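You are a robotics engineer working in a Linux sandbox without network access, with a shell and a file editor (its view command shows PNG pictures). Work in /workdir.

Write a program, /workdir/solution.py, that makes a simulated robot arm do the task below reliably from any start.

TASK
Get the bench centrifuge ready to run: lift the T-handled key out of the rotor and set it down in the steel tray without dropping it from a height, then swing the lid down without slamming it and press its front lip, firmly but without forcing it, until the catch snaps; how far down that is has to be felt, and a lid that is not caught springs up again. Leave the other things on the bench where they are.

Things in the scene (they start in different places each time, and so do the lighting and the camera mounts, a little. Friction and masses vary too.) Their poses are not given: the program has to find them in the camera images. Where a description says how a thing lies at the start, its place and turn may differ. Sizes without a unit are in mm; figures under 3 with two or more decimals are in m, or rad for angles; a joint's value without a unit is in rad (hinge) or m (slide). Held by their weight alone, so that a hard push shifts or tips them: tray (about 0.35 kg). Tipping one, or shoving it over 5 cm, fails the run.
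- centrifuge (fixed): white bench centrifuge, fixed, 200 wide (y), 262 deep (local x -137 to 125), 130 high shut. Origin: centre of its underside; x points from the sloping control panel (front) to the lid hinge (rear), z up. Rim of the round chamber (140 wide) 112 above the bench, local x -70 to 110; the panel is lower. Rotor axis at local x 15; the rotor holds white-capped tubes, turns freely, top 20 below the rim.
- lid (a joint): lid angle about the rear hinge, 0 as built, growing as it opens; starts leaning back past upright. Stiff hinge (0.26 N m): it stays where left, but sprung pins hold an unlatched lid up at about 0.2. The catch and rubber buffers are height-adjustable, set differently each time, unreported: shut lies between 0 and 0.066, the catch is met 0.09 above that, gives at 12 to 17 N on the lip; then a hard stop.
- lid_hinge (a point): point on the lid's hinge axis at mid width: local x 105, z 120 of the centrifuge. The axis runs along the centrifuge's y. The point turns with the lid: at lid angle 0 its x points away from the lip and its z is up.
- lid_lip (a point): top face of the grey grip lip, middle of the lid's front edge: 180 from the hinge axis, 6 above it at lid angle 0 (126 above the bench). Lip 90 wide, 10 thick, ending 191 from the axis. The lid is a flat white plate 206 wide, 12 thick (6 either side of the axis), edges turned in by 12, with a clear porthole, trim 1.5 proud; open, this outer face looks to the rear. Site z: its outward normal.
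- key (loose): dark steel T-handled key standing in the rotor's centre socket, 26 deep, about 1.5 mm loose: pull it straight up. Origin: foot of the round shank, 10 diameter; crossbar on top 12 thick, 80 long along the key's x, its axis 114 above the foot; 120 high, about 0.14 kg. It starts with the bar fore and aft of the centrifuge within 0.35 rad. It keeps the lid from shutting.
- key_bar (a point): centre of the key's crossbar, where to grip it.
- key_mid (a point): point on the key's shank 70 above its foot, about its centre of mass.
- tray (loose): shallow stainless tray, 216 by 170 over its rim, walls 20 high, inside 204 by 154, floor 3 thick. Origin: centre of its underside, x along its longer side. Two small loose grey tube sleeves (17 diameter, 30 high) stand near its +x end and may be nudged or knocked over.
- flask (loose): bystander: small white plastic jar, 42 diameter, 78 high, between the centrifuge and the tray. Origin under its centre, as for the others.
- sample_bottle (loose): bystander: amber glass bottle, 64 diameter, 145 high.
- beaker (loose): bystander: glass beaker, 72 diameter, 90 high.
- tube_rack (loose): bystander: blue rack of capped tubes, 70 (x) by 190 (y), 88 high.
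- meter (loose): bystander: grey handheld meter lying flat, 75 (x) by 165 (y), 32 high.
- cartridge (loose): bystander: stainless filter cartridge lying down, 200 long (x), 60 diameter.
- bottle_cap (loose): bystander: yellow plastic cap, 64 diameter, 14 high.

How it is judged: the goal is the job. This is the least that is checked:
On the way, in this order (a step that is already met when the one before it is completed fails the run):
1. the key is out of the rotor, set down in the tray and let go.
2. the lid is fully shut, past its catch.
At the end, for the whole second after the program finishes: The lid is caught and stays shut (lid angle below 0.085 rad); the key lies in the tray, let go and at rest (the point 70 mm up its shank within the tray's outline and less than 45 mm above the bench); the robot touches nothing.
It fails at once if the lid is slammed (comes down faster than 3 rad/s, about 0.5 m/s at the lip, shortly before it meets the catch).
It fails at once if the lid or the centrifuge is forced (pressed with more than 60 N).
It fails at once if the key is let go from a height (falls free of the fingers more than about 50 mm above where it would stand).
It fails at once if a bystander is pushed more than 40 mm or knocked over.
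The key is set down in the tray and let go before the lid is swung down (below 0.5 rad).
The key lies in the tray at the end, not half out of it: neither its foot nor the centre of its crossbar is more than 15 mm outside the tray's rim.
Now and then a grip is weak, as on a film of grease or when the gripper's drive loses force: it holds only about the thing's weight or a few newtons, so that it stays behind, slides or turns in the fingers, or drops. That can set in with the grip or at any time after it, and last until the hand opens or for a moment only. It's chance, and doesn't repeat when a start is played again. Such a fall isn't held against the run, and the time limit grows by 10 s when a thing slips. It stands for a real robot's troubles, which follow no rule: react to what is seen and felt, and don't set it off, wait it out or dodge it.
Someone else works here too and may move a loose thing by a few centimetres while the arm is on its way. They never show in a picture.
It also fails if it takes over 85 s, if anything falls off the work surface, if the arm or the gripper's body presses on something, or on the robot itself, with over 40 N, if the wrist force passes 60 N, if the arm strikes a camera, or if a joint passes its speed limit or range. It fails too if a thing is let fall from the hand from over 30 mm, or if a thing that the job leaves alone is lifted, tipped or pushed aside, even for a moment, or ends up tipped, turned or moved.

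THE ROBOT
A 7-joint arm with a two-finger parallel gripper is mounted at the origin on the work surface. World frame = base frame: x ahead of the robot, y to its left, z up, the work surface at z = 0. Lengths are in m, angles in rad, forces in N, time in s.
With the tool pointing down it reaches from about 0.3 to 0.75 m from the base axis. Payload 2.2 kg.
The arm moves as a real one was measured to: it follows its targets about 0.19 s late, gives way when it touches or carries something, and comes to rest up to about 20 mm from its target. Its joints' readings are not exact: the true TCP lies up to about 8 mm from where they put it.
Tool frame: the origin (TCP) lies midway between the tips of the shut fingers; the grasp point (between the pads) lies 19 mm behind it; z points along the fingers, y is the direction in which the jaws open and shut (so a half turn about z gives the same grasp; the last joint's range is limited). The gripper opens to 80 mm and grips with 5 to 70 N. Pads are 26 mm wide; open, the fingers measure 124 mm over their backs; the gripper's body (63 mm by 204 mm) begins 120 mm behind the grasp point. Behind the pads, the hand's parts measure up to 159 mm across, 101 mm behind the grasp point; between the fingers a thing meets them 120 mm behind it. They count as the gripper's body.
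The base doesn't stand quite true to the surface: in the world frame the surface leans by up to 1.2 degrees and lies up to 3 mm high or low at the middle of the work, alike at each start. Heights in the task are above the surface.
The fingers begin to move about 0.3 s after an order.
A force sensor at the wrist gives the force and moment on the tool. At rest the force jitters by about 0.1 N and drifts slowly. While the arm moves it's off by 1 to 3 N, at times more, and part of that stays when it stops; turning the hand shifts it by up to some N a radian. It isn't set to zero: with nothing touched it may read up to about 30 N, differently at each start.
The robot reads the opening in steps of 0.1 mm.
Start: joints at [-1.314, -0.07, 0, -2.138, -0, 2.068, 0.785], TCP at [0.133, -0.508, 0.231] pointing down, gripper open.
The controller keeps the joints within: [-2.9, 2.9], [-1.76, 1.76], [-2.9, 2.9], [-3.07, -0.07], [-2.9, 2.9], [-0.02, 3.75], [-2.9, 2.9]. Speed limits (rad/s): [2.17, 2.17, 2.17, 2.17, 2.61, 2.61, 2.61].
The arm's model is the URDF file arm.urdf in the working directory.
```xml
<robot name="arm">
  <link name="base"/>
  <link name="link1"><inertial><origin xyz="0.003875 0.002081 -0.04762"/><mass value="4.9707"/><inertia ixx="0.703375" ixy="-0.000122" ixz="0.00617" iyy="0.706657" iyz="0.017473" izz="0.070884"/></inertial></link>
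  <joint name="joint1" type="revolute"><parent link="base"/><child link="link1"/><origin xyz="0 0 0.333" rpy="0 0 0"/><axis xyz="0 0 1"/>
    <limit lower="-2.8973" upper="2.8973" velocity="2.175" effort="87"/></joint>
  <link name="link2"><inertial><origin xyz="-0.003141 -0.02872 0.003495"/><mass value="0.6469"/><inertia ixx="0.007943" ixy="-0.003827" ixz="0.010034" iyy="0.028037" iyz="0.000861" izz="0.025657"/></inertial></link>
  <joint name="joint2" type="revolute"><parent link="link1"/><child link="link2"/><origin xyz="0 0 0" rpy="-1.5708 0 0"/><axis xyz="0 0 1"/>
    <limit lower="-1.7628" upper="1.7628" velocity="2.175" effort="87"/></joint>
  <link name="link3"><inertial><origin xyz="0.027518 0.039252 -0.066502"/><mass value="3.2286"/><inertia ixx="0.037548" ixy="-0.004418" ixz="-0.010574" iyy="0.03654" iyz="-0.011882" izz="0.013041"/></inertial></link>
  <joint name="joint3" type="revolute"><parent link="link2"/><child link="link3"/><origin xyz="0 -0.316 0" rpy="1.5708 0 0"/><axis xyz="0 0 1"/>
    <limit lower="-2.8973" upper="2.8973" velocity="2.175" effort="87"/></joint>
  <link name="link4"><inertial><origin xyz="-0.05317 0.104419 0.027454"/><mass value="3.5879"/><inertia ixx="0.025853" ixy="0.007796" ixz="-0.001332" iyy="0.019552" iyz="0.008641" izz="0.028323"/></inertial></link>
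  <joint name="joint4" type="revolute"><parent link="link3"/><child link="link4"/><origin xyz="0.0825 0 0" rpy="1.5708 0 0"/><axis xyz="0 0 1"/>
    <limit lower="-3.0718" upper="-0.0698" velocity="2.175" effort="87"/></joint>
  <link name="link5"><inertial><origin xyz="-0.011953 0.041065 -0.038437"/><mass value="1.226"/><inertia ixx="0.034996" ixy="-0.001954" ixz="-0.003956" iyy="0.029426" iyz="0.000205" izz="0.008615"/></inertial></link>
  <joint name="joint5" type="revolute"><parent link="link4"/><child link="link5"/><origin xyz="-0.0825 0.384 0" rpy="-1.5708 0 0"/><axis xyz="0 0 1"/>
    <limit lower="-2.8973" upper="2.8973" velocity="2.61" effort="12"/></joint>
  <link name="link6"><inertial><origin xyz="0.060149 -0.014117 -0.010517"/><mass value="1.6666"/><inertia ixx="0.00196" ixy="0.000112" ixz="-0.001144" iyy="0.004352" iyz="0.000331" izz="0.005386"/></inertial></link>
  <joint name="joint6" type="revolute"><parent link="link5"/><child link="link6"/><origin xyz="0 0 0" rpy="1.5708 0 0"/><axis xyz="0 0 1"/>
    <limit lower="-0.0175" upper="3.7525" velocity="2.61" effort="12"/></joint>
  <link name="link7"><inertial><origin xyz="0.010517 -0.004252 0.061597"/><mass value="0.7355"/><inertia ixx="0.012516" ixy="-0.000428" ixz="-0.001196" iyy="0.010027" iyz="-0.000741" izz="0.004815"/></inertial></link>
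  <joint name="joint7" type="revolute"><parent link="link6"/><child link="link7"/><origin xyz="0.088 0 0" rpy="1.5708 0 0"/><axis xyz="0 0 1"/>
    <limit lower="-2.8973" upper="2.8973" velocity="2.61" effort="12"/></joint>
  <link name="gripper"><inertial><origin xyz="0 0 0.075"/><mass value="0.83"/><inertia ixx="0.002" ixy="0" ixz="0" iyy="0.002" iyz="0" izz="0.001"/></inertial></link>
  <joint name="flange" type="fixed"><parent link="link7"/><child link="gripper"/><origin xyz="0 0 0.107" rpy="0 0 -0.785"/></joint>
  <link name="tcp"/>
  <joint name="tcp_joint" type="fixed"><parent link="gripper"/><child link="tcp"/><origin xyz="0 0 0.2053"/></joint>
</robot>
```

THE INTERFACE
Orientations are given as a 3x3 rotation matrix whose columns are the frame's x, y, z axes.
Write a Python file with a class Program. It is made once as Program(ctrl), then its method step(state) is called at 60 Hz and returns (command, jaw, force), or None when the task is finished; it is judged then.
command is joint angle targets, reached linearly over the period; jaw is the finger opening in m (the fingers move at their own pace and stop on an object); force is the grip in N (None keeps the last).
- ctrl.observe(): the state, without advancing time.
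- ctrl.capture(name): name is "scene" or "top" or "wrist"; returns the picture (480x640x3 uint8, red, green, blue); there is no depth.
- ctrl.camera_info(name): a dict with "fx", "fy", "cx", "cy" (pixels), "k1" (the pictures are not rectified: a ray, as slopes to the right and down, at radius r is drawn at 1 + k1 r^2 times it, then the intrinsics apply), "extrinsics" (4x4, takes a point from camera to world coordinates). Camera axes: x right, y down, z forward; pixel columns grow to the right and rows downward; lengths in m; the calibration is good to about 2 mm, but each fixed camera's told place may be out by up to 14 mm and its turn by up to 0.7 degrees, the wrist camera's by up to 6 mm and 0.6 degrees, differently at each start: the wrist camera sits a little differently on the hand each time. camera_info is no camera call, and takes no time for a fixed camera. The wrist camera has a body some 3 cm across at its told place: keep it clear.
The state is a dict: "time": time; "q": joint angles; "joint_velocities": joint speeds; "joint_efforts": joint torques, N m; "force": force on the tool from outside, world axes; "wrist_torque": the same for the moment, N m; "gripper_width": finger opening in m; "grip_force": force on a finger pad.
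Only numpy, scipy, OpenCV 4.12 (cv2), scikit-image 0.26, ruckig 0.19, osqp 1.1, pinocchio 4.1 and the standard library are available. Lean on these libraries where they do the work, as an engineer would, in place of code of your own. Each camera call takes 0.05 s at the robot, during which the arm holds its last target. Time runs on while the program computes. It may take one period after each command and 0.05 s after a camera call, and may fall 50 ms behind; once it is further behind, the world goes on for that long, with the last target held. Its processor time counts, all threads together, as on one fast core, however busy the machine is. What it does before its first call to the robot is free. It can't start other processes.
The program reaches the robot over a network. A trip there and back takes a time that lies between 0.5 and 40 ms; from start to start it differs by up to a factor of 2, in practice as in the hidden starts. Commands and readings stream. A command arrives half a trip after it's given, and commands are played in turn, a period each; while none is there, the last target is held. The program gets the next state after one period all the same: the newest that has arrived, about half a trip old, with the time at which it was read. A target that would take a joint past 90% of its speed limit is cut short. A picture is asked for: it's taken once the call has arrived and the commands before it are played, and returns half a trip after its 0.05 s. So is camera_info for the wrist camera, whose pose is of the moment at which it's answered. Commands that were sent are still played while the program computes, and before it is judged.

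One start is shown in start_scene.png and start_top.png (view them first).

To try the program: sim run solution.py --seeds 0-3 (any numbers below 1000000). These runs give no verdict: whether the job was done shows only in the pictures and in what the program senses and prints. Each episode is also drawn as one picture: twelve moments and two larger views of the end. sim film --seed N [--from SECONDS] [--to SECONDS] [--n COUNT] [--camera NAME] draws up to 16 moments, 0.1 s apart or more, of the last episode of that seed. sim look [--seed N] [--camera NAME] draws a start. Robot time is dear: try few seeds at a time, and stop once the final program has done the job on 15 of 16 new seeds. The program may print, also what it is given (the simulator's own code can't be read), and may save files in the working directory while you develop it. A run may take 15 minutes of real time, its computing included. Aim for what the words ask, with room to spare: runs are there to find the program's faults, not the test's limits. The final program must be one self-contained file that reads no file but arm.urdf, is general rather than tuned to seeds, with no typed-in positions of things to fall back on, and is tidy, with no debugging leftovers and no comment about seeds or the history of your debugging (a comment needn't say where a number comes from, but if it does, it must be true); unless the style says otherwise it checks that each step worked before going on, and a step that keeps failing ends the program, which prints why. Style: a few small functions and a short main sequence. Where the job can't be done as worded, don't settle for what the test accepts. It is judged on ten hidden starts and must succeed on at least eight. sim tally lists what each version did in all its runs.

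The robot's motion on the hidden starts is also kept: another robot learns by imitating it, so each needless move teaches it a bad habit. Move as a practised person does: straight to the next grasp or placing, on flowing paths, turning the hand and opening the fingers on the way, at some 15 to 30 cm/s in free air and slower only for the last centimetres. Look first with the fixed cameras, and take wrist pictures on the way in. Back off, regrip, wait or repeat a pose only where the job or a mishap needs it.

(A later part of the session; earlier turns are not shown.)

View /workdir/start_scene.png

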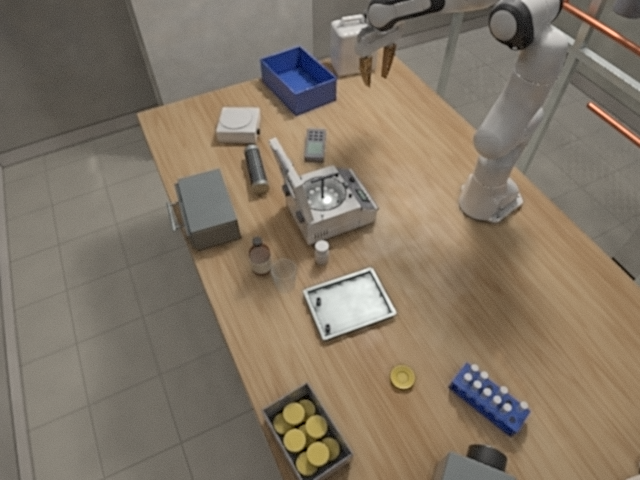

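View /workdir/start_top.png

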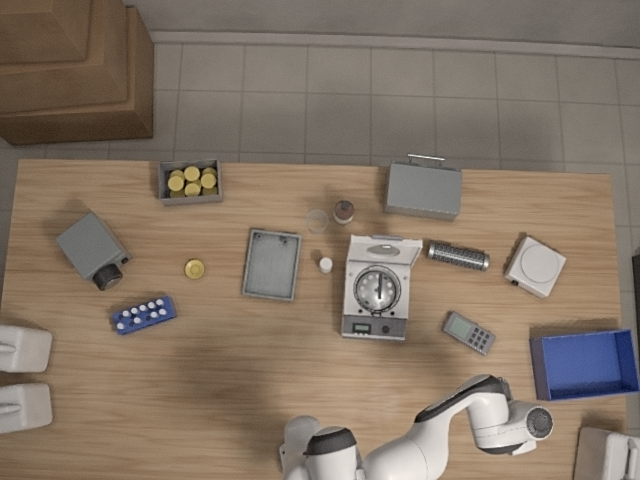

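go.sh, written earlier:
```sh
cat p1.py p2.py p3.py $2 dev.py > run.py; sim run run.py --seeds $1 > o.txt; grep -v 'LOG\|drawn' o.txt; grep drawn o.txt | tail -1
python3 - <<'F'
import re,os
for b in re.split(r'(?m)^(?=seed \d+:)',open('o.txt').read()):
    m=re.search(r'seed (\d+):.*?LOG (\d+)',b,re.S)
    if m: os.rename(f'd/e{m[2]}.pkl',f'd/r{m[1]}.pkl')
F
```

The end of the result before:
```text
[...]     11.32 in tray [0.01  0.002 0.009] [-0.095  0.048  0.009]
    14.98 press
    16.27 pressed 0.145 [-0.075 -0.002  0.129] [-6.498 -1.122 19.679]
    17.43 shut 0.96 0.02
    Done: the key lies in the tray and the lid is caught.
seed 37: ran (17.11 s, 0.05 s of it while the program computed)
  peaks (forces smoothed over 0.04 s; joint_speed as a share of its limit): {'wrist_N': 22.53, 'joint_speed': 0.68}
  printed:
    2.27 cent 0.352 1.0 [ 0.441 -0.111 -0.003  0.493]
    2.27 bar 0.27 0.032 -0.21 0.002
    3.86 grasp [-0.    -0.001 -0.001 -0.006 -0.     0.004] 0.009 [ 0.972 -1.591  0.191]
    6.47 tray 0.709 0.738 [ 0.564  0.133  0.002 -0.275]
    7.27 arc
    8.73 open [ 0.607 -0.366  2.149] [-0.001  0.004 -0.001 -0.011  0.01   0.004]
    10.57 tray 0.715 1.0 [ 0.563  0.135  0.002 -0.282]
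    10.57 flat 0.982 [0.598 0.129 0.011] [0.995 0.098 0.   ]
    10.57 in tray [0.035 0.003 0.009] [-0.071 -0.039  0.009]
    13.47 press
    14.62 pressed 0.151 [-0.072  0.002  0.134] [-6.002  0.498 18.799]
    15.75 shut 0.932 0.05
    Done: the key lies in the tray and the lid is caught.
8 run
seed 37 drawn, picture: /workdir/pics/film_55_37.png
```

```bash
cd /workdir; python3 - <<'E'
from ed import ed
ed('p3.py','- 0.072,','- 0.068,','raised(arc[-1], -0.008), 6,','raised(arc[-1], -0.011), 5.5,','np.linalg.norm(arm.force) > 20','np.linalg.norm(arm.force) > 16')
E
cat p1.py p2.py p3.py > lib.py; python3 - <<'E'
import builtins; builtins.DBG=lambda *a:0
from u import *; from lib import *
for k in range(30,38):
    log,pics=pickle.load(open(f'd/r{k}.pkl','rb'))
    v=View(*pics[0][1:3]);C0=find_centrifuge(v);T0=find_tray(v);a=open_lid_angle(v,C0)[0]
    def W(i): v=View(*pics[i][1:3]);v.hide_fingers(pin.SE3(fk(pics[i][3]['q'])),pics[i][3]['gripper_width']);return v
    C=find_centrifuge(W(1),C0);T=find_tray(W(2),T0)
    lid=np.vstack([to_world(C,lid_point(a,np.linspace(0,.19,30)[:,None],np.linspace(-.103,.103,30),o)).reshape(-1,3) for o in(-.018,.006)])
    from scipy.spatial import cKDTree; tr=cKDTree(lid)
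    body=np.array([(x,y,z) for x in(-.032,0,.032) for y in np.linspace(-.102,.102,9) for z in(-.139,-.17,-.205)]+[(.09,-.022,-.171)])
    res=[]
    for st,q,t,f,j,g in log:
        H=fk(st['q']);l=to_local(C,H[:3,3])
        if st['time']>11 and abs(l[1])<.06:break
        w=st['gripper_width']/2;fing=np.array([(x,s*(w-z*.25),z) for x in(-.013,.013) for s in(-1,1) for z in np.linspace(-.1,0,8)])
        res.append([tr.query(P@H[:3,:3].T+H[:3,3])[0].min() for P in(body,fing)]+[tr.query(np.linspace(dd.oMi[4].translation,dd.oMi[5].translation,12))[0].min()])
    fm=max(np.linalg.norm(l[3]) for l in log if log[-1][0]['time']-5.2<l[0]['time']<log[-1][0]['time']-2.5)
    print(k,a,'body,finger,forearm axis',np.min(res,0).round(3),'tray moved',((T-T0)-(C-C0))[:2].round(3),'swing F',fm.round(1))
E
echo 'PRESS_FORCES=((3.,3.),)+PRESS_FORCES[1:]' > weak.py; bash go.sh 31 weak.py | tail -12
```

View /workdir/pics/film_55_37.png

```text
30 1.7400000000000002 body,finger,forearm axis [0.082 0.018 0.259] tray moved [-0.005 -0.008] swing F 4.5
31 1.7300000000000002 body,finger,forearm axis [0.083 0.011 0.263] tray moved [ 0.017 -0.005] swing F 4.0
32 1.6600000000000001 body,finger,forearm axis [0.069 0.036 0.266] tray moved [ 0.015 -0.003] swing F 4.2
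33 1.7000000000000002 body,finger,forearm axis [0.055 0.017 0.19 ] tray moved [ 0.014 -0.004] swing F 4.1
34 1.7400000000000002 body,finger,forearm axis [0.084 0.014 0.249] tray moved [-0.004 -0.005] swing F 5.4
35 1.6400000000000001 body,finger,forearm axis [0.062 0.025 0.266] tray moved [ 0.016 -0.009] swing F 3.9
36 1.7300000000000002 body,finger,forearm axis [0.083 0.016 0.212] tray moved [-0.001 -0.001] swing F 4.9
37 1.6700000000000002 body,finger,forearm axis [0.032 0.033 0.113] tray moved [ 0.016 -0.007] swing F 3.4
    10.63 flat 1.0 [0.558 0.183 0.009] [0.981 0.195 0.   ]
    10.63 in tray [ 0.027 -0.002  0.009] [-0.078 -0.046  0.009]
    14.54 press
    15.36 pressed 0.144 [-0.074  0.002  0.144] [-1.043  0.451  7.282]
    16.46 shut 0.906 0.2
    The lid did not catch.
    17.11 press
    19.07 pressed 0.145 [-0.076 -0.002  0.128] [-8.61   3.761 26.165]
    20.36 shut 0.87 0.04
    Done: the key lies in the tray and the lid is caught.
1 run
seed 31 drawn, picture: /workdir/pics/film_56_31.png
```

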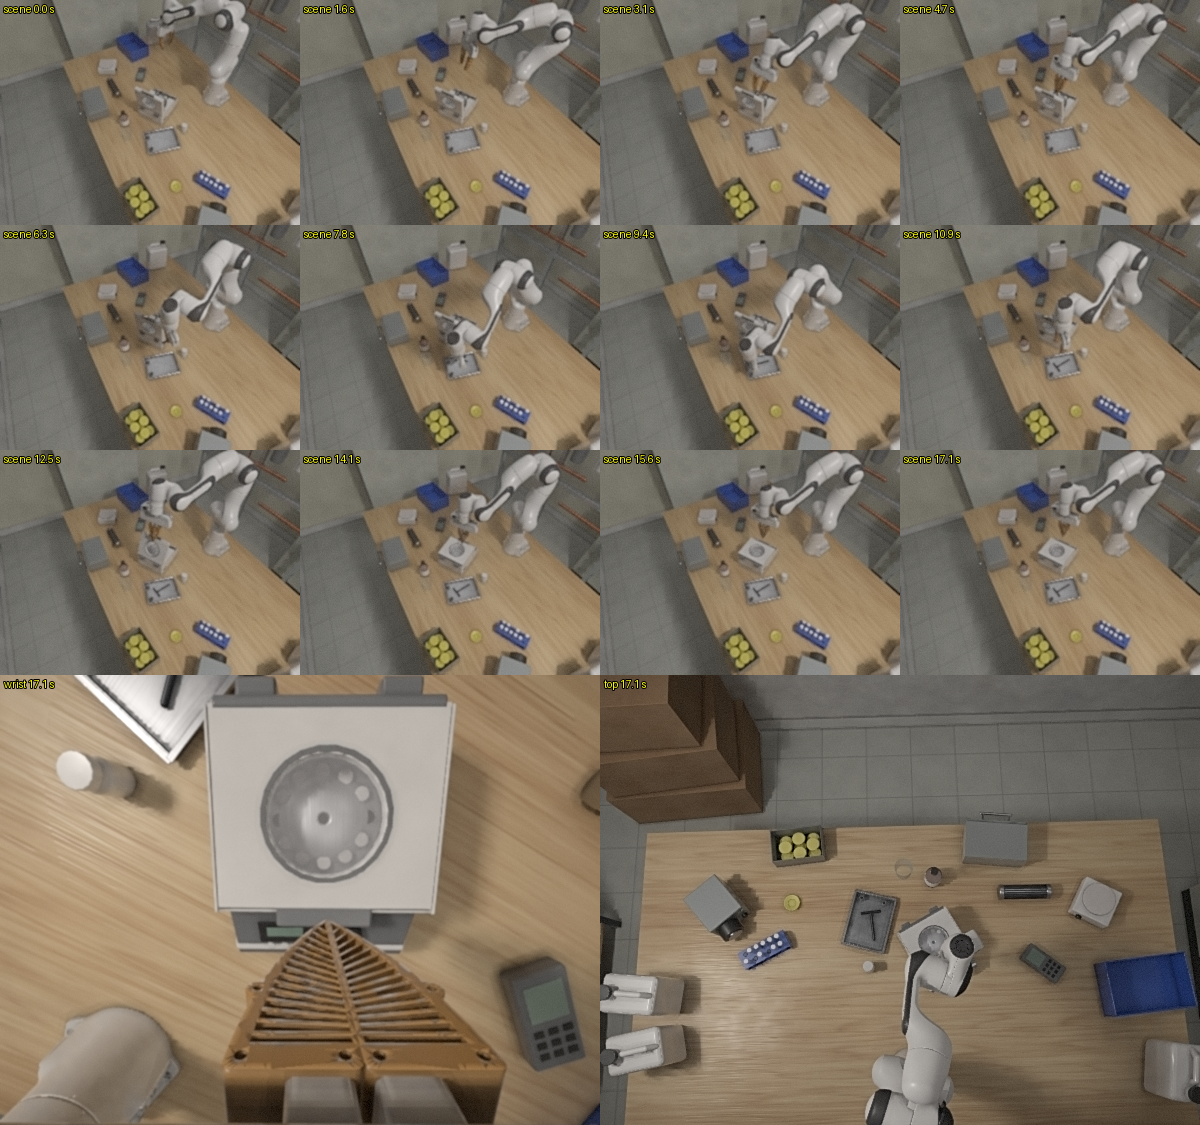

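```bash
cd /workdir; python3 - <<'E'
from ed import ed
ed('p3.py','''        x, y, _ = to_local(centrifuge, arm.target[:3])
        route = [on_lid(centrifuge, self.lid_angle, 0, 0.03)]
        if x < lid_point(self.lid_angle, LIP_END)[0] + 0.08:
            route.insert(0, on_lid(centrifuge, self.lid_angle, 0.17 * np.sign(y), 0.04))
''','''        route = way_behind_lid(centrifuge, self.lid_angle, arm.target)
''','''def clearance(''','''def way_behind_lid(centrifuge, angle, start):
    """Route to the back of the open lid: from the side, unless the hand is well behind it."""
    x, y, _ = to_local(centrifuge, start[:3])
    behind = on_lid(centrifuge, angle, 0, 0.034)
    if x > lid_point(angle, LIP_END)[0] + 0.08:
        return [behind]
    beside = on_lid(centrifuge, angle, 0.17 * np.sign(y), 0.052)
    return [raised(beside, max(0, start[2] - beside[2])), behind]


def clearance(''',
'''    def survey(self):
''','''    def survey(self):
        """Find the centrifuge, its lid and the tray with the top camera."""
''','''    def put_key_in_tray(self):
''','''    def put_key_in_tray(self):
        """Move the key to the tray, going after it whenever it is lost on the way."""
''','if felt if angle is None else angle < (0.15 if felt else 0.12):','caught = felt if angle is None else angle < (0.15 if felt else 0.12)\n            if caught:',
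'''            if np.linalg.norm(arm.force) <= 25:''','''            if np.linalg.norm(arm.force) <= JAM_FORCE:''','arm.force) > 25))','arm.force) > JAM_FORCE))',
'cost, hand = min(','_, hand = min(')
ed('p1.py','SNAP_TRAVEL, FORCE_LIMIT = 0.011, 42.0','SNAP_TRAVEL = 0.011\nJAM_FORCE, FORCE_LIMIT = 25.0, 42.0')
E
cat > mk.sh <<'E'
cat p1.py p2.py p3.py | grep -v '^ *DBG(' > solution.py
E
bash mk.sh; awk 'length>100{print NR": "$0}' solution.py; wc -l solution.py; sed -n '/- job$/,$p' solution.py
```

```text
363:         ray = np.mean([view.info["extrinsics"][:3, 3] for view in views], axis=0) - guess.translation
451:         """Smooth the planned joints and, unless yielding to a contact, trim out what error stays."""
460:             self.trim = np.clip(self.trim + 1.8 * PERIOD * (self.wanted[0] - state["q"]), -0.05, 0.05)
470:                           self.model.lowerPositionLimit + 0.03, self.model.upperPositionLimit - 0.03)
911 solution.py
# --------------------------------------------------------------------- job

class Program:
    def __init__(self, ctrl):
        self.arm = Arm(ctrl)
        self.centrifuge = self.tray = self.lid_angle = None
        self.steps = self.job()

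    def step(self, state):
        self.arm.sense(state)
        try:
            if np.linalg.norm(self.arm.force) > FORCE_LIMIT:
                raise Failure("the hand has run into something")
            next(self.steps)
        except StopIteration:
            return None
        except Failure as reason:
            print("Stopped:", reason)
            return None
        return self.arm.command()

    def job(self):
        self.survey()
        yield from self.put_key_in_tray()
        yield from self.swing_lid()
        yield from self.latch_lid()
        print("Done: the key lies in the tray and the lid is caught.")

    def survey(self):
        """Find the centrifuge, its lid and the tray with the top camera."""
        for _ in range(TRIES):
            view = self.arm.look("top")
            self.centrifuge, self.tray = find_centrifuge(view), find_tray(view)
            if self.centrifuge is not None and self.tray is not None:
                self.lid_angle, _ = open_lid_angle(view, self.centrifuge)
                return
        raise Failure("the top camera does not show both the centrifuge and the tray")

    def put_key_in_tray(self):
        """Move the key to the tray, going after it whenever it is lost on the way."""
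        fallen = None
        for _ in range(TRIES):
            try:
                if fallen is None:
                    yield from self.pull_key()
                    yield from self.lay_key_down()
                else:
                    yield from self.fetch_key(fallen)
                if (yield from self.leave_tray()):
                    return
            except Slip:
                print("The key slipped out of the fingers.")
            fallen = yield from self.search_for_key()
            if fallen is not None and lies_in(self.tray, fallen):
                return
        raise Failure("the key would not stay in the fingers or in the tray")

    def sight_bar(self):
        """Come in over the rotor; return the grasp of the crossbar seen on the way."""
        for attempt in range(TRIES):
            spot = to_world(self.centrifuge, (-0.025, 0.02 * attempt, 0.245))
            above = np.r_[spot, self.centrifuge[3], 0, PICK_PITCH]
            if np.linalg.norm((spot - self.arm.target[:3])[:2]) > 0.12:
                yield from self.arm.move(raised(above, 0.04), blend=0.07)
            yield from self.arm.move(above, 0.15, blend=0.008)
            view = self.arm.look()
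            centrifuge = find_centrifuge(view, self.centrifuge)
            yaw = None if centrifuge is None else find_bar(view, centrifuge)
            if yaw is not None:
                self.tray[:2] += (centrifuge - self.centrifuge)[:2]  # the top camera's error
                self.centrifuge = centrifuge
                return hand_pose(to_world(centrifuge, BAR_IN_SOCKET), (yaw, 0, PICK_PITCH))
        raise Failure("the wrist camera does not show the key in the rotor")

    def fingers_empty(self):
        return self.arm.width < 0.002

    def check_hold(self):
        if self.fingers_empty():
            raise Slip

    def close_fingers(self):
        arm = self.arm
        arm.jaw, arm.grip = 0.0, FIRM_GRIP
        yield from arm.wait(1.5, lambda: arm.width < 0.014)
        yield from arm.wait(0.05)

    def pull_key(self):
        """Draw the key straight up out of its socket, gripping afresh if it stays behind."""
        arm = self.arm
        grasp = yield from self.sight_bar()
        for _ in range(TRIES):
            arm.jaw = 0.04
            yield from arm.move(raised(grasp, 0.04), 0.18, blend=0.025)
            yield from arm.wait(1.0, lambda: arm.width > 0.025)
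            yield from arm.move(grasp, 0.12, blend=0.006)
            arm.jaw, arm.grip = 0.0, FIRM_GRIP
            yield from arm.move(grasp, 0.12)
            arm.tare()
            yield from self.close_fingers()
            for speed, blend in ((0.1, 0.085), (0.2, 0.035)):
                yield from arm.move(raised(grasp, 0.11), speed, blend, lambda: (
                    self.fingers_empty() or np.linalg.norm(arm.force) > JAM_FORCE))
            if np.linalg.norm(arm.force) <= JAM_FORCE:
                if not self.fingers_empty():
                    return
                if arm.pose[2] - grasp[2] > 0.045:
                    raise Slip
            print("The key stayed in its socket.")
        raise Failure("the key does not come out of the rotor")

    def sight_tray(self, view):
        tray = find_tray(view, self.tray)
        if tray is not None:
            self.tray = tray
        return tray is not None

    def carry_to_tray(self, route, landing):
        """Carry the key along and start down towards `landing()`, sighting the tray afresh."""
        arm = self.arm
        yield from arm.follow(route, 0.28, 0.055, self.check_hold)
        for height in (0.10, 0.08, 0.06):
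            yield from arm.move(landing(), 0.18, height, self.check_hold)
            if self.sight_tray(arm.look()):
                return
        raise Failure("the tray is no longer where it was seen")

    def lay_key_down(self):
        """Set the key's foot down, then lower its head, letting it turn in a light grip."""
        arm = self.arm
        above = raised(laying_arc(self.tray, self.centrifuge)[0], 0.16)
        yield from self.carry_to_tray(way_round_lid(self.centrifuge, arm.target, above),
                                      lambda: laying_arc(self.tray, self.centrifuge)[0])
        arc = laying_arc(self.tray, self.centrifuge)

        def landed():
            return self.check_hold() or arm.force[2] > 12

        arm.tare()
        yield from arm.move(raised(arc[0], 0.015), 0.18, 0.028, landed)
        yield from arm.move(arc[0], 0.09, 0.008, landed)
        if not landed():
            arm.tare()
        yield from arm.follow(arc[:4], 0.08, 0.012, landed)
        arm.grip = LIGHT_GRIP
        yield from arm.follow(arc[4:], 0.08, 0.012, landed)
        yield from arm.touch(raised(arc[-1], -0.011), 5.5, 0.05)
        arm.jaw = 0.08
        yield from arm.wait(1.5, lambda: arm.width > 0.055)

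    def look_for_key(self):
        view = self.arm.look()
        self.sight_tray(view)
        view.hide_tray_walls(self.tray)
        return view

    def leave_tray(self):
        """Rise from the released key; true if it is seen lying in the tray."""
        arm = self.arm
        arm.yielding = False
        yield from arm.move(raised(arm.target, 0.2), 0.22, blend=0.13)
        arm.jaw = 0.08
        clear = np.r_[to_world(self.tray, (0, 0, 0.23)), self.tray[3], 0, -0.1]
        yield from arm.move(clear, 0.22, blend=0.04)
        view = self.look_for_key()
        score, key = find_flat_key(view, self.tray[:3] + [0, 0, TRAY_FLOOR + BAR_RADIUS], 0.12)
        return score > 0.45 and lies_in(self.tray, key)

    def search_for_key(self):
        """Look down from two places; return the key's frame, or None if it is in its socket."""
        arm = self.arm
        near = arm.pose[:3]
        arm.jaw, arm.yielding = 0.08, False
        angles = (self.centrifuge[3], 0, -0.15)
        yield from arm.move(np.r_[arm.target[:2], OVER_LID, angles], blend=0.03)
        views = []
        for x, y in ((-0.09, 0.04), (-0.09, -0.06), (-0.17, -0.02), (0.0, 0.03)):
            spot = (near + yaw_matrix(self.centrifuge[3]) @ [x, y, 0])[:2]
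            spot *= max(1, MIN_REACH / np.linalg.norm(spot))
            yield from arm.move(np.r_[spot, OVER_LID, angles])
            yield from arm.wait(0.25)
            views = views[-1:] + [self.look_for_key()]
            if len(views) < 2:
                continue
            if stands_in_rotor(views, self.centrifuge):
                return None
            key = find_fallen_key(views, near)
            if key is not None:
                return key
        raise Failure("the key has fallen and cannot be seen")

    def fetch_key(self, key):
        """Pick a fallen key up with the fingertips and lay it flat in the tray."""
        arm = self.arm
        grasp = regrasp_pose(arm.look(), self.centrifuge, key)
        arm.jaw = 0.034
        yield from arm.move(np.r_[grasp[:2], OVER_LID, grasp[3:]], blend=0.01)
        yield from arm.move(raised(grasp, 0.025), 0.22, blend=0.002)
        yield from arm.move(raised(grasp, 0.012), 0.04, blend=0.002)
        arm.tare()
        if (yield from arm.touch(raised(grasp, -0.016), 4, 0.03)):
            yield from arm.move(raised(arm.target, 0.004), 0.04)
        yield from self.close_fingers()
        tool = arm.tool
        arm.yielding = False
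        route = np.array([grasp, flat_placing(self.tray, key, tool)])
        route[:, 2] = OVER_LID + 0.06 if passes_lid(self.centrifuge, *route, SHANK + 0.01) else 0.22
        yield from arm.move(route[0], 0.2, 0.03, self.check_hold)
        yield from self.carry_to_tray(route[1:], lambda: flat_placing(self.tray, key, tool))
        placing = flat_placing(self.tray, key, tool)
        arm.tare()
        if not (yield from arm.move(raised(placing, 0.015), 0.1, 0.004,
                                    lambda: self.check_hold() or arm.force[2] > 7)):
            arm.tare()
        yield from arm.touch(raised(placing, -0.02), 4)
        arm.jaw = 0.034
        yield from arm.wait(1.5, lambda: arm.width > 0.025)
        self.resight_lid()

    def resight_lid(self):
        """Measure the lid again if the top camera can see it: a falling key may have moved it."""
        view = self.arm.look("top")
        centrifuge = find_centrifuge(view)
        if centrifuge is not None:
            angle, contrast = open_lid_angle(view, centrifuge)
            if contrast > 0.6:
                self.lid_angle = max(self.lid_angle, angle)

    def swing_lid(self):
        """Reach behind the open lid from the side and draw it down almost to its sprung pins."""
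        arm, centrifuge = self.arm, self.centrifuge
        arm.jaw, arm.grip = 0.0, FIRM_GRIP
        route = way_behind_lid(centrifuge, self.lid_angle, arm.target)
        arc = [on_lid(centrifuge, angle) for angle in np.linspace(self.lid_angle, 0.22, 40)]

        def blocked():
            return np.linalg.norm(arm.force) > 16

        arm.tare()
        if ((yield from arm.follow(route, 0.28, 0.05, blocked))
                or (yield from arm.follow(arc, 0.17, 0.03, blocked))):
            yield from arm.move(raised(arm.pose, 0.08), 0.15)
            raise Failure("something keeps the lid from swinging down")

    def latch_lid(self):
        """Press the lip through the catch to its stop, then lift off and see that it stays."""
        arm, centrifuge = self.arm, self.centrifuge
        for seating, most in PRESS_FORCES:
            yield from arm.move(on_lid(centrifuge, 0.2), 0.09, blend=0.006)
            arm.tare()
            deepest = raised(on_lid(centrifuge, 0.08), -0.075)
            yield from arm.touch(deepest, 7, 0.05)
            catch_height = arm.pose[2]

            def snapped():
                return catch_height - arm.pose[2] > SNAP_TRAVEL

            yield from arm.move(deepest, 0.04, until=lambda: (
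                arm.force[2] > (seating if snapped() else most)))
            felt = snapped()
            clear = raised(on_lid(centrifuge, 0.08), 0.07)
            yield from arm.move(clear, 0.2, blend=0.04)
            arm.yielding = False
            yield from arm.move(clear, 0.2)
            yield from arm.wait(0.2)
            angle = lowered_lid_angle(arm.look(), centrifuge)
            caught = felt if angle is None else angle < (0.15 if felt else 0.12)
            if caught:
                return
            print("The lid did not catch.")
        raise Failure("the lid's catch does not hold")
```

```bash
cd /workdir; python3 - <<'E'
from ed import ed
ed('p3.py','find_fallen_key(views, near)','find_fallen_key(views, near, self.centrifuge)',
'> 0.045:\n','> 0.055:  # high enough for the foot to be out\n',
'''        def landed():
            return self.check_hold() or arm.force[2] > 12

        arm.tare()
        yield from arm.move(raised(arc[0], 0.015), 0.18, 0.028, landed)
        yield from arm.move(arc[0], 0.09, 0.008, landed)
        if not landed():
            arm.tare()
        DBG('arc')
        yield from arm.follow(arc[:4], 0.08, 0.012, landed)
        arm.grip = LIGHT_GRIP
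        yield from arm.follow(arc[4:], 0.08, 0.012, landed)
''','''        arm.tare()
        if not (yield from arm.move(raised(arc[0], 0.015), 0.18, 0.028, self.key_bears(8))):
            arm.tare()
        yield from arm.follow(arc[:4], 0.08, 0.01, self.key_bears(4))
        arm.grip = LIGHT_GRIP
        yield from arm.follow(arc[4:], 0.08, 0.012, self.key_bears(18))
''','self.centrifuge)\n\n        arm.tare()','self.centrifuge)\n        arm.tare()',
'''0.1, 0.004,
                                    lambda: self.check_hold() or arm.force[2] > 7)):''','0.1, 0.004, self.key_bears(7))):',
'''    def close_fingers(''','''    def key_bears(self, force):
        """Stop condition for lowering the key: it pushes back with `force`."""
        return lambda: self.check_hold() or self.arm.force[2] > force

    def close_fingers(''',
'''        arm.tare()
        if ((yield from arm.follow(route''','''        arm.tare()
        if ((yield from arm.follow(route''')
ed('p1.py','''        ray = np.mean([view.info["extrinsics"][:3, 3] for view in views], axis=0) - guess.translation''','''        ray = np.mean([view.eye for view in views], axis=0) - guess.translation''',
'to_local(pose, view.info["extrinsics"][:3, 3])','to_local(pose, view.eye)','spine - view.info["extrinsics"][:3, 3]','spine - view.eye',
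'        self.info = info\n','        self.info, self.eye = info, info["extrinsics"][:3, 3]\n')
ed('p2.py','Smooth the planned joints and, unless yielding to a contact, trim out what error stays.','Smooth the planned joints and, unless yielding to a contact, trim out their error.',
'''            self.trim = np.clip(self.trim + 1.8 * PERIOD * (self.wanted[0] - state["q"]), -0.05, 0.05)''','''            error = self.wanted[0] - state["q"]
            self.trim = np.clip(self.trim + 1.8 * PERIOD * error, -0.05, 0.05)''',
'''        targets = np.clip(joints + self.trim + np.linalg.solve(spring, torque),
                          self.model.lowerPositionLimit + 0.03, self.model.upperPositionLimit - 0.03)
''','''        low, high = self.model.lowerPositionLimit + 0.03, self.model.upperPositionLimit - 0.03
        targets = np.clip(joints + self.trim + np.linalg.solve(spring, torque), low, high)
''')
E
cat > turn.py <<'E'

_P0=Program
class Program(_P0):
    def sight_bar(s):
        g=yield from super().sight_bar()
        return hand_pose(to_world(s.centrifuge,BAR_IN_SOCKET+[0,0,.008]),(g[3],0,-.05))
E
bash go.sh 18 turn.py; python3 sh.py 18 7.3 10.5 8;  echo '[[0.427,0.082,0.05],[0.421,0.102,0.62],[0.548,0.133,2.75]]' > inj.json; bash go.sh 11,21,30 inj.py | grep -v ' flat \| cent \| bar \| fallen 0.[0-3]'
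```

```text
seed 18: ran (19.39 s)
  peaks (forces smoothed over 0.04 s; joint_speed as a share of its limit): {'wrist_N': 21.59, 'joint_speed': 0.44}
  printed:
    1.92 cent 0.374 0.976 [ 0.451 -0.26   0.006 -0.288]
    1.92 bar 0.295 0.027 0.3 0.001
    3.61 grasp [ 0.001  0.001 -0.003 -0.001  0.007  0.005] 0.009 [-0.769 -0.131  0.285]
    6.99 tray 0.699 0.567 [0.634 0.309 0.    0.03 ]
    9.19 open [-2.41   0.356  6.536] [-0.01   0.004  0.011 -0.001  0.     0.002]
    10.97 tray 0.642 0.653 [ 0.631  0.309 -0.     0.031]
    10.97 flat 0.727 [0.667 0.31  0.009] [0.773 0.634 0.   ]
    10.97 in tray [ 0.036 -0.     0.009] [-0.055 -0.07   0.009]
    15.55 press
    16.87 pressed 0.143 [-0.077  0.002  0.127] [-5.743  1.341 19.458]
    18.03 shut 0.84 0.05
    Done: the key lies in the tray and the lid is caught.
1 run
seed 18 drawn, picture: /workdir/pics/film_57_18.png
7.36 [595. 308. 132.] [585.7 310.7 174.8] [ 1.1 -1.5 -0.6] w8.6 g40.0
7.49 [599. 308. 113.] [590.8 309.8 152.9] [-0.3  1.2  1.5] w8.6 g40.0
7.62 [601. 308. 107.] [596.3 308.8 130.9] [0.1 0.9 1.1] w8.6 g40.0
7.76 [603. 308. 102.] [599.7 308.1 113.8] [-0.   0.8  0.2] w8.6 g40.0
7.89 [606. 308.  94.] [601.7 308.2 104.7] [-0.3  0.4  0.8] w8.6 g40.0
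8.03 [615. 307.  89.] [604.7 309.7 101.7] [-0.7  1.   4.4] w9.8 g7.0
8.16 [624. 307.  84.] [608.9 310.3 101. ] [-1.4  1.7  6.1] w9.8 g7.0
8.29 [632. 306.  79.] [616.7 311.2  98.8] [-1.4  1.8  6.9] w9.9 g7.0
8.43 [640. 304.  72.] [626.2 311.3  94. ] [-0.5  1.7  6.9] w10.0 g7.1
8.56 [648. 303.  65.] [635.2 309.3  85.4] [0.7 1.9 5.6] w10.4 g7.4
8.69 [655. 301.  57.] [642.7 305.3  73.2] [-0.1  1.1  4.5] w10.9 g7.5
8.82 [661. 299.  49.] [649.2 301.3  60.1] [0.7 1.  2.5] w11.2 g7.3
8.96 [666. 297.  41.] [655.3 298.6  49. ] [-0.1  0.3  2.5] w11.2 g7.2
9.09 [670. 295.  32.] [661.1 297.4  41.1] [-0.9  0.8  3.2] w11.1 g7.3
9.22 [672. 295.  27.] [666.  296.5  35.9] [-3.3  0.4  8.7] w11.1 g8.4
9.36 [672. 295.  25.] [670.3 296.4  36.2] [-2.2  0.6  9.4] w11.0 g8.3
9.49 [672. 295.  25.] [671.7 296.2  36. ] [-3.   0.4 10.6] w11.1 g8.4
9.62 [672. 295.  25.] [670.7 295.5  32.7] [-0.8  1.   4.2] w20.4 g0.1
9.76 [672. 295.  25.] [667.8 293.3  24.1] [-1.3  0.5  2.3] w33.4 g0.1
9.89 [672. 295.  25.] [666.3 292.1  19.8] [-1.1  0.7  2.2] w46.8 g0.1
10.03 [672. 295.  25.] [666.3 292.   19.6] [-0.8  0.6  2.3] w60.1 g0.1
10.16 [672. 295.  33.] [666.3 292.   19.6] [-0.9  0.5  2.2] w73.4 g0.1
10.29 [672. 295.  54.] [667.3 292.5  21.1] [-1.2  0.1  1.5] w79.6 g0.0
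10.43 [672. 295.  83.] [670.4 293.9  30.2] [-1.5  0.1  1.2] w80.0 g0.0
seed 11: ran (24.32 s, 0.05 s of it while the program computed)
  peaks (forces smoothed over 0.04 s; joint_speed as a share of its limit): {'wrist_N': 22.83, 'joint_speed': 0.54}
  printed:
    4.47 grasp [ 0.002  0.001 -0.002  0.004  0.001  0.005] 0.009 [-1.073 -0.27   0.236]
    The key slipped out of the fingers.
    6.64 tray 0.497 1.0 [ 0.485 -0.276 -0.    -0.242]
    7.80 tray 0.615 0.656 [ 0.5   -0.283 -0.    -0.237]
    10.33 grasp [ 0.001  0.001 -0.002  0.     0.001  0.004] 0.009 [0.176 1.123 0.236]
    12.92 tray 0.7 0.98 [ 0.492 -0.278 -0.    -0.232]
    15.22 open [0.775 0.464 0.559] [-0.001 -0.001 -0.004  0.008  0.001 -0.003]
    17.07 tray 0.514 0.511 [ 0.493 -0.277 -0.    -0.234]
    17.07 in tray [ 0.015 -0.001  0.009] [-0.087  0.049  0.009]
    20.56 press
    21.79 pressed 0.144 [-0.074 -0.003  0.128] [-5.809 -0.521 18.705]
    22.96 shut 0.847 0.03
    Done: the key lies in the tray and the lid is caught.
seed 21: ran (14.94 s, 1.05 s of it while the program computed)
  peaks (forces smoothed over 0.04 s; joint_speed as a share of its limit): {'wrist_N': 60.79, 'joint_speed': 0.47}
  printed:
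    4.67 grasp [-0.001  0.001 -0.001  0.011  0.001  0.003] 0.009 [-0.129  1.429  0.143]
    The key slipped out of the fingers.
    7.92 tray 0.272 0.475 [ 0.603 -0.154  0.     0.148]
    9.05 tray 0.383 0.4 [ 0.614 -0.183 -0.    -0.242]
    9.05 fallen 0.4 [0.362 0.116 0.139] [ 0.484 -0.854 -0.188] [-0.028 -0.23   0.973]
    9.05 fallen 0.505 [0.351 0.087 0.145] [-0.829 -0.543  0.132] [0.138 0.031 0.99 ]
    9.05 regrasp [0.345 0.086 0.106 0.218 0.    0.   ]
    14.26 regrasped [-0.001  0.004  0.006  0.005  0.005 -0.003] 0.008 [0.096 3.518 2.327]
    Stopped: the hand has run into something
seed 30: ran (20.57 s, 1.07 s of it while the program computed)
  peaks (forces smoothed over 0.04 s; joint_speed as a share of its limit): {'wrist_N': 22.01, 'joint_speed': 0.41}
  printed:
    4.79 grasp [ 0.003 -0.    -0.001  0.005 -0.003  0.002] 0.009 [-0.259 -0.432 -0.269]
    7.34 tray 0.718 0.938 [ 0.545 -0.227  0.    -0.248]
    The key slipped out of the fingers.
    10.43 tray 0.715 0.672 [ 0.547 -0.228  0.    -0.248]
    11.61 tray 0.743 0.75 [ 0.545 -0.227  0.    -0.25 ]
    11.61 fallen 0.896 [ 0.583 -0.25   0.009] [0.475 0.879 0.028] [ 0.873 -0.475  0.112]
    11.61 fallen 0.896 [ 0.583 -0.25   0.009] [ 0.48   0.877 -0.012] [ 0.871 -0.476  0.124]
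    11.61 fallen 0.896 [ 0.583 -0.25   0.009] [0.478 0.878 0.008] [ 0.872 -0.476  0.117]
    16.77 press
    18.06 pressed 0.146 [-0.076 -0.003  0.13 ] [-5.141  0.232 17.876]
    19.23 shut 0.693 0.04
    Done: the key lies in the tray and the lid is caught.
3 run
seed 30 drawn, picture: /workdir/pics/film_60_30.png
```

```bash
cd /workdir; python3 sh.py 11 4.8 5.4 3; python3 sh.py 21 12 15 6; cp d/r21.pkl d/chamber2.pkl
```

View /workdir/m.png

```text
4.81 [448.  79. 183.] [449.6  79.2 161.4] [-0.9  0.3 -2. ] w8.7 g40.0
4.86 [448.  79. 188.] [449.3  78.6 163.5] [-0.6  0.1 -1.9] w10.0 g6.1
4.91 [448.  79. 193.] [448.7  77.8 166.4] [-1.  -0.3 -1.5] w13.4 g0.0
4.96 [448.  79. 199.] [448.4  77.  170.4] [-0.5 -1.1 -1. ] w16.4 g0.0
5.01 [448.  79. 207.] [448.   76.3 175.1] [-0.9 -2.  -0.6] w17.5 g0.0
5.06 [448.  79. 217.] [447.7  75.8 180.4] [-1.9 -1.9 -0.1] w16.7 g0.0
5.11 [448.  79. 227.] [447.5  75.6 186.3] [-2.5 -0.8  0.1] w13.2 g0.0
5.16 [448.  79. 237.] [447.3  75.6 192.9] [-1.8 -0.1 -0.1] w8.7 g0.0
5.21 [448.  78. 246.] [447.1  75.7 200.2] [-1.5  0.3 -0.6] w3.9 g0.0
5.26 [448.  78. 255.] [447.   75.9 208.3] [-1.2 -0.8 -0.1] w1.4 g0.0
5.31 [448.  76. 263.] [446.8  76.1 216.9] [-1.3 -1.1 -0.1] w0.5 g0.0
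5.36 [448.  75. 271.] [446.7  76.4 226. ] [-1.3 -0.1 -0.2] w0.5 g0.0
12.03 [345.  85. 155.] [346.1  82.2 210.9] [-2.1  2.4  1. ] w34.0 g0.0
12.12 [345.  85. 139.] [345.8  82.3 188.4] [-1.7  0.9  0.9] w34.0 g0.0
12.22 [345.  85. 132.] [345.6  82.5 167.1] [-1.7  1.3 -0.1] w34.0 g0.0
12.32 [345.  85. 131.] [345.2  82.8 149.3] [-0.8  0.4 -0.6] w34.0 g0.0
12.43 [345.  85. 130.] [344.6  83.2 137. ] [-0.4  0.4 -0.7] w34.0 g0.0
12.53 [345.  85. 126.] [344.2  83.4 130.6] [-1.4  0.7 -0.5] w34.0 g0.0
12.62 [345.  86. 122.] [344.2  83.6 127.8] [-1.4  0.7  0. ] w34.0 g0.0
12.72 [345.  86. 118.] [344.5  83.7 125.9] [0. 0. 0.] w34.0 g0.0
12.82 [345.  86. 116.] [344.9  84.  123.6] [0.3 0.2 0.1] w34.0 g0.0
12.93 [345.  86. 113.] [345.   84.2 120.7] [ 0.4 -0.4  0.1] w34.0 g0.0
13.03 [345.  86. 110.] [345.1  84.2 117.9] [ 0.1 -0.4  0. ] w34.0 g0.0
13.12 [345.  86. 107.] [345.1  84.2 115. ] [0.1 0.  0.1] w34.0 g0.0
13.22 [345.  86. 104.] [345.1  84.2 112.1] [ 0.1 -0.5  0.3] w34.0 g0.0
13.32 [345.  86. 102.] [345.4  84.3 110.8] [-2.9 -0.8  8.4] w34.0 g4.6
13.43 [345.  86. 102.] [345.4  84.3 110.8] [-3.6 -0.9  9.2] w34.0 g4.7
13.53 [345.  86. 106.] [345.4  84.3 110.8] [-3.9 -1.   9.2] w34.0 g4.7
13.62 [345.  86. 107.] [345.5  84.4 111. ] [-3.9 -1.2  7.9] w34.0 g3.5
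13.72 [345.  86. 107.] [345.5  84.4 111.3] [-2.2 -0.9  3.8] w34.0 g1.7
13.82 [345.  86. 107.] [345.4  84.4 111.3] [-1.7 -0.6  3.3] w34.0 g1.8
13.93 [345.  86. 107.] [345.4  84.3 111.3] [-1.6 -0.6  3.5] w34.0 g1.8
14.03 [345.  86. 107.] [345.4  84.3 111.3] [ 0.  -2.6  3.2] w30.6 g1.5
14.12 [345.  86. 107.] [345.4  84.3 111.3] [ 0.7 -1.6  2.2] w21.6 g1.5
14.22 [345.  86. 107.] [344.5  88.1 111.3] [0.  4.8 2.3] w11.8 g5.0
14.32 [345.  86. 108.] [344.2  89.6 111.3] [ 0.7 -0.4  1.6] w6.4 g40.0
14.43 [345.  86. 113.] [344.2  89.6 111.3] [0.9 0.  1.2] w6.4 g40.0
14.53 [345.  86. 127.] [344.2  89.6 111.4] [ 1.1  0.2 -0.1] w6.4 g39.9
14.62 [345.  86. 146.] [344.3  89.6 111.6] [ 2.1  0.4 -6.9] w6.3 g39.9
14.72 [345.  86. 166.] [344.1  89.6 112. ] [  7.    2.  -19.1] w6.2 g39.9
14.82 [345.  86. 186.] [343.9  89.5 112.6] [ 13.8   3.8 -36.7] w6.1 g39.8
```

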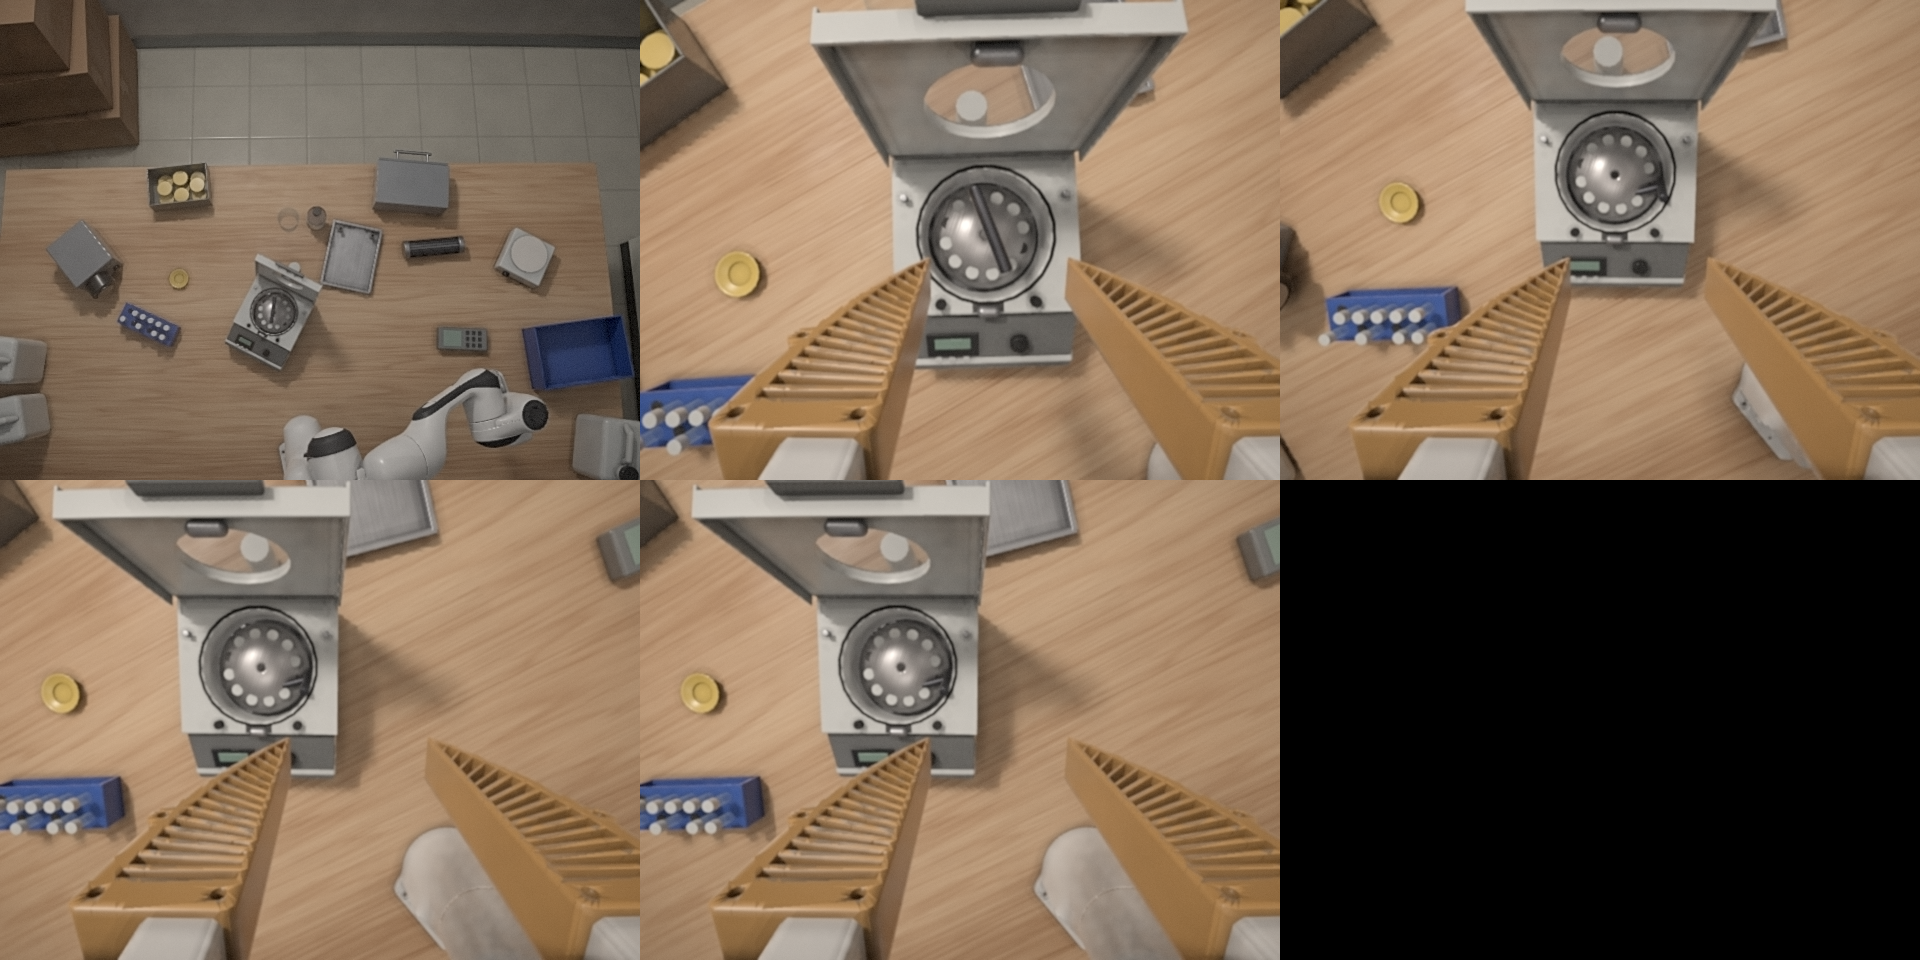

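```bash
cd /workdir; python3 - <<'E'
from ed import ed
s=open('p3.py').read()
a=s.index('    def pull_key');b=s.index('    def sight_tray')
s=s[:a]+'''    def lift(self, goal, speed, most):
        """Raise the gripped key, gently at first, letting go if it holds back too hard."""
        arm = self.arm
        free = np.linalg.norm((goal - arm.target)[:3]) - 0.025

        def stuck():
            return self.check_hold() or -arm.force[2] > most

        if ((yield from arm.move(goal, speed / 2, free, stuck))
                or (yield from arm.move(goal, speed, 0.035, stuck))):
            arm.jaw = 0.034
            yield from arm.move(arm.pose, speed)
            yield from arm.wait(1.0, lambda: arm.width > 0.02)
            raise Slip

    def pull_key(self):
        """Grip the crossbar and draw the key straight up out of its socket."""
        arm = self.arm
        grasp = yield from self.sight_bar()
        arm.jaw = 0.04
        yield from arm.move(raised(grasp, 0.04), 0.18, blend=0.025)
        yield from arm.move(grasp, 0.12, blend=0.006)
        arm.jaw, arm.grip = 0.0, FIRM_GRIP  # the fingers start late, once the hand is there
        yield from arm.move(grasp, 0.12)
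        arm.tare()
        yield from self.close_fingers()
        yield from self.lift(raised(grasp, 0.11), 0.2, JAM_FORCE)

    def key_stayed_behind(self):
        """Whether the fingers came off the key before they could have lifted its foot out."""
        travel = to_local(self.centrifuge, self.arm.tool.act(GRASP_POINT)) - BAR_IN_SOCKET
        return np.linalg.norm(travel[:2]) < 0.012 and travel[2] < 0.055

'''+s[b:]
open('p3.py','w').write(s)
ed('p3.py','''                print("The key slipped out of the fingers.")
''','''                print("The fingers lost the key.")
                if fallen is None and self.key_stayed_behind():
                    self.arm.jaw = 0.08
                    yield from self.arm.wait(1.0, lambda: self.arm.width > 0.02)
                    continue
''','yield from arm.move(route[0], 0.2, 0.03, self.check_hold)','yield from self.lift(route[0], 0.14, 10)')
ed('p1.py','JAM_FORCE, FORCE_LIMIT = 25.0','JAM_FORCE, FORCE_LIMIT = 20.0','if -fit.fun > best[0]:\n            best = (-fit.fun, pin.SE3(rotation, place))','key = pin.SE3(rotation, place)\n        if -fit.fun > best[0] and is_possible(key, centrifuge):\n            best = (-fit.fun, key)',
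'''def find_fallen_key''','''def key_ends(key):
    return points([0, BAR_HALF, -BAR_HALF], 0, [-SHANK, 0, 0]) @ key.rotation.T + key.translation


def is_possible(key, centrifuge):
    """Whether the key's ends all lie outside the bench and the centrifuge's solid body."""
    x, y, z = to_local(centrifuge, key_ends(key)).T
    solid = (abs(x) < 0.12) & (abs(y) < DECK_HALF - 0.008) & (np.hypot(x - ROTOR_X, y) > 0.076)
    return not ((z < -0.025) | (solid & (z < DECK_Z - 0.04))).any()


def find_fallen_key''','''    ends = points([0, BAR_HALF, -BAR_HALF], 0, [-SHANK, 0, 0]) @ key.rotation.T + key.translation
    return bool((abs(to_local(tray, ends))''','''    return bool((abs(to_local(tray, key_ends(key)))''','best = (0.4, None)','best = (0.43, None)')
E
cat > t2.py <<'E'
import builtins; builtins.DBG=lambda *a:0
from u import *; from p1 import *
for f,n in (('chamber',3),('chamber2',1)):
  log,pics=pickle.load(open(f'd/{f}.pkl','rb'));V=[]
  for p in pics[2:6]:
    v=View(*p[1:3]);v.hide_fingers(pin.SE3(fk(p[3]['q'])),.08);V.append(v)
  for i in range(n): k=find_fallen_key(V[i:i+2],np.array([.42,.05]),np.array([.421,.1,.004,-.5]));print(f,k and k.translation)
E
python3 t2.py; echo '[[0.427,0.082,0.03],[0.478,-0.1,1.2]]' > inj.json; bash go.sh 11,32 inj.py | grep -v ' flat \| fallen 0.[0-3]'
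```

```text
chamber [0.4131 0.0623 0.1213]
chamber [0.4135 0.0617 0.1172]
chamber [0.4143 0.0628 0.1259]
chamber2 None
seed 11: ran (21.75 s, 0.05 s of it while the program computed)
  peaks (forces smoothed over 0.04 s; joint_speed as a share of its limit): {'wrist_N': 22.75, 'joint_speed': 0.55}
  printed:
    2.83 cent 0.4 1.0 [ 0.427  0.082 -0.001 -0.196]
    2.83 bar 0.297 0.022 0.12 0.002
    The fingers lost the key.
    6.28 cent 0.297 1.0 [ 0.427  0.081 -0.003 -0.199]
    6.28 bar 0.3 0.048 0.06 -0.006
    10.38 tray 0.704 0.9 [ 0.492 -0.278  0.    -0.228]
    12.69 open [ 0.505 -0.599  1.507] [-0.001 -0.001 -0.005  0.009  0.002 -0.003]
    14.54 tray 0.516 0.521 [ 0.493 -0.278  0.001 -0.225]
    14.54 in tray [ 0.017 -0.002  0.009] [-0.085  0.049  0.009]
    18.03 press
    19.25 pressed 0.145 [-0.074 -0.003  0.129] [-4.939  1.058 17.798]
    20.40 shut 0.823 0.04
    Done: the key lies in the tray and the lid is caught.
seed 32: ran (21.67 s)
  peaks (forces smoothed over 0.04 s; joint_speed as a share of its limit): {'wrist_N': 20.12, 'joint_speed': 0.42}
  printed:
    2.42 cent 0.355 0.976 [ 0.478 -0.1    0.005 -0.182]
    2.42 bar 0.279 0.014 0.06 0.001
    The fingers lost the key.
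    5.62 cent 0.234 1.0 [ 0.476 -0.099  0.004 -0.166]
    5.62 bar 0.28 0.031 -0.12 0.005
    9.82 tray 0.716 0.724 [0.489 0.263 0.    0.087]
    12.13 open [ 0.633 -0.897  1.382] [-0.001  0.002 -0.005 -0.007  0.001 -0.002]
    13.98 tray 0.638 0.745 [0.488 0.264 0.003 0.079]
    13.98 in tray [0.03  0.002 0.009] [-0.075 -0.044  0.009]
    17.84 press
    19.14 pressed 0.146 [-0.076  0.001  0.129] [-4.789  1.727 16.504]
    20.31 shut 0.686 0.07
    Done: the key lies in the tray and the lid is caught.
2 run
seed 32 drawn, picture: /workdir/pics/film_62_32.png
```

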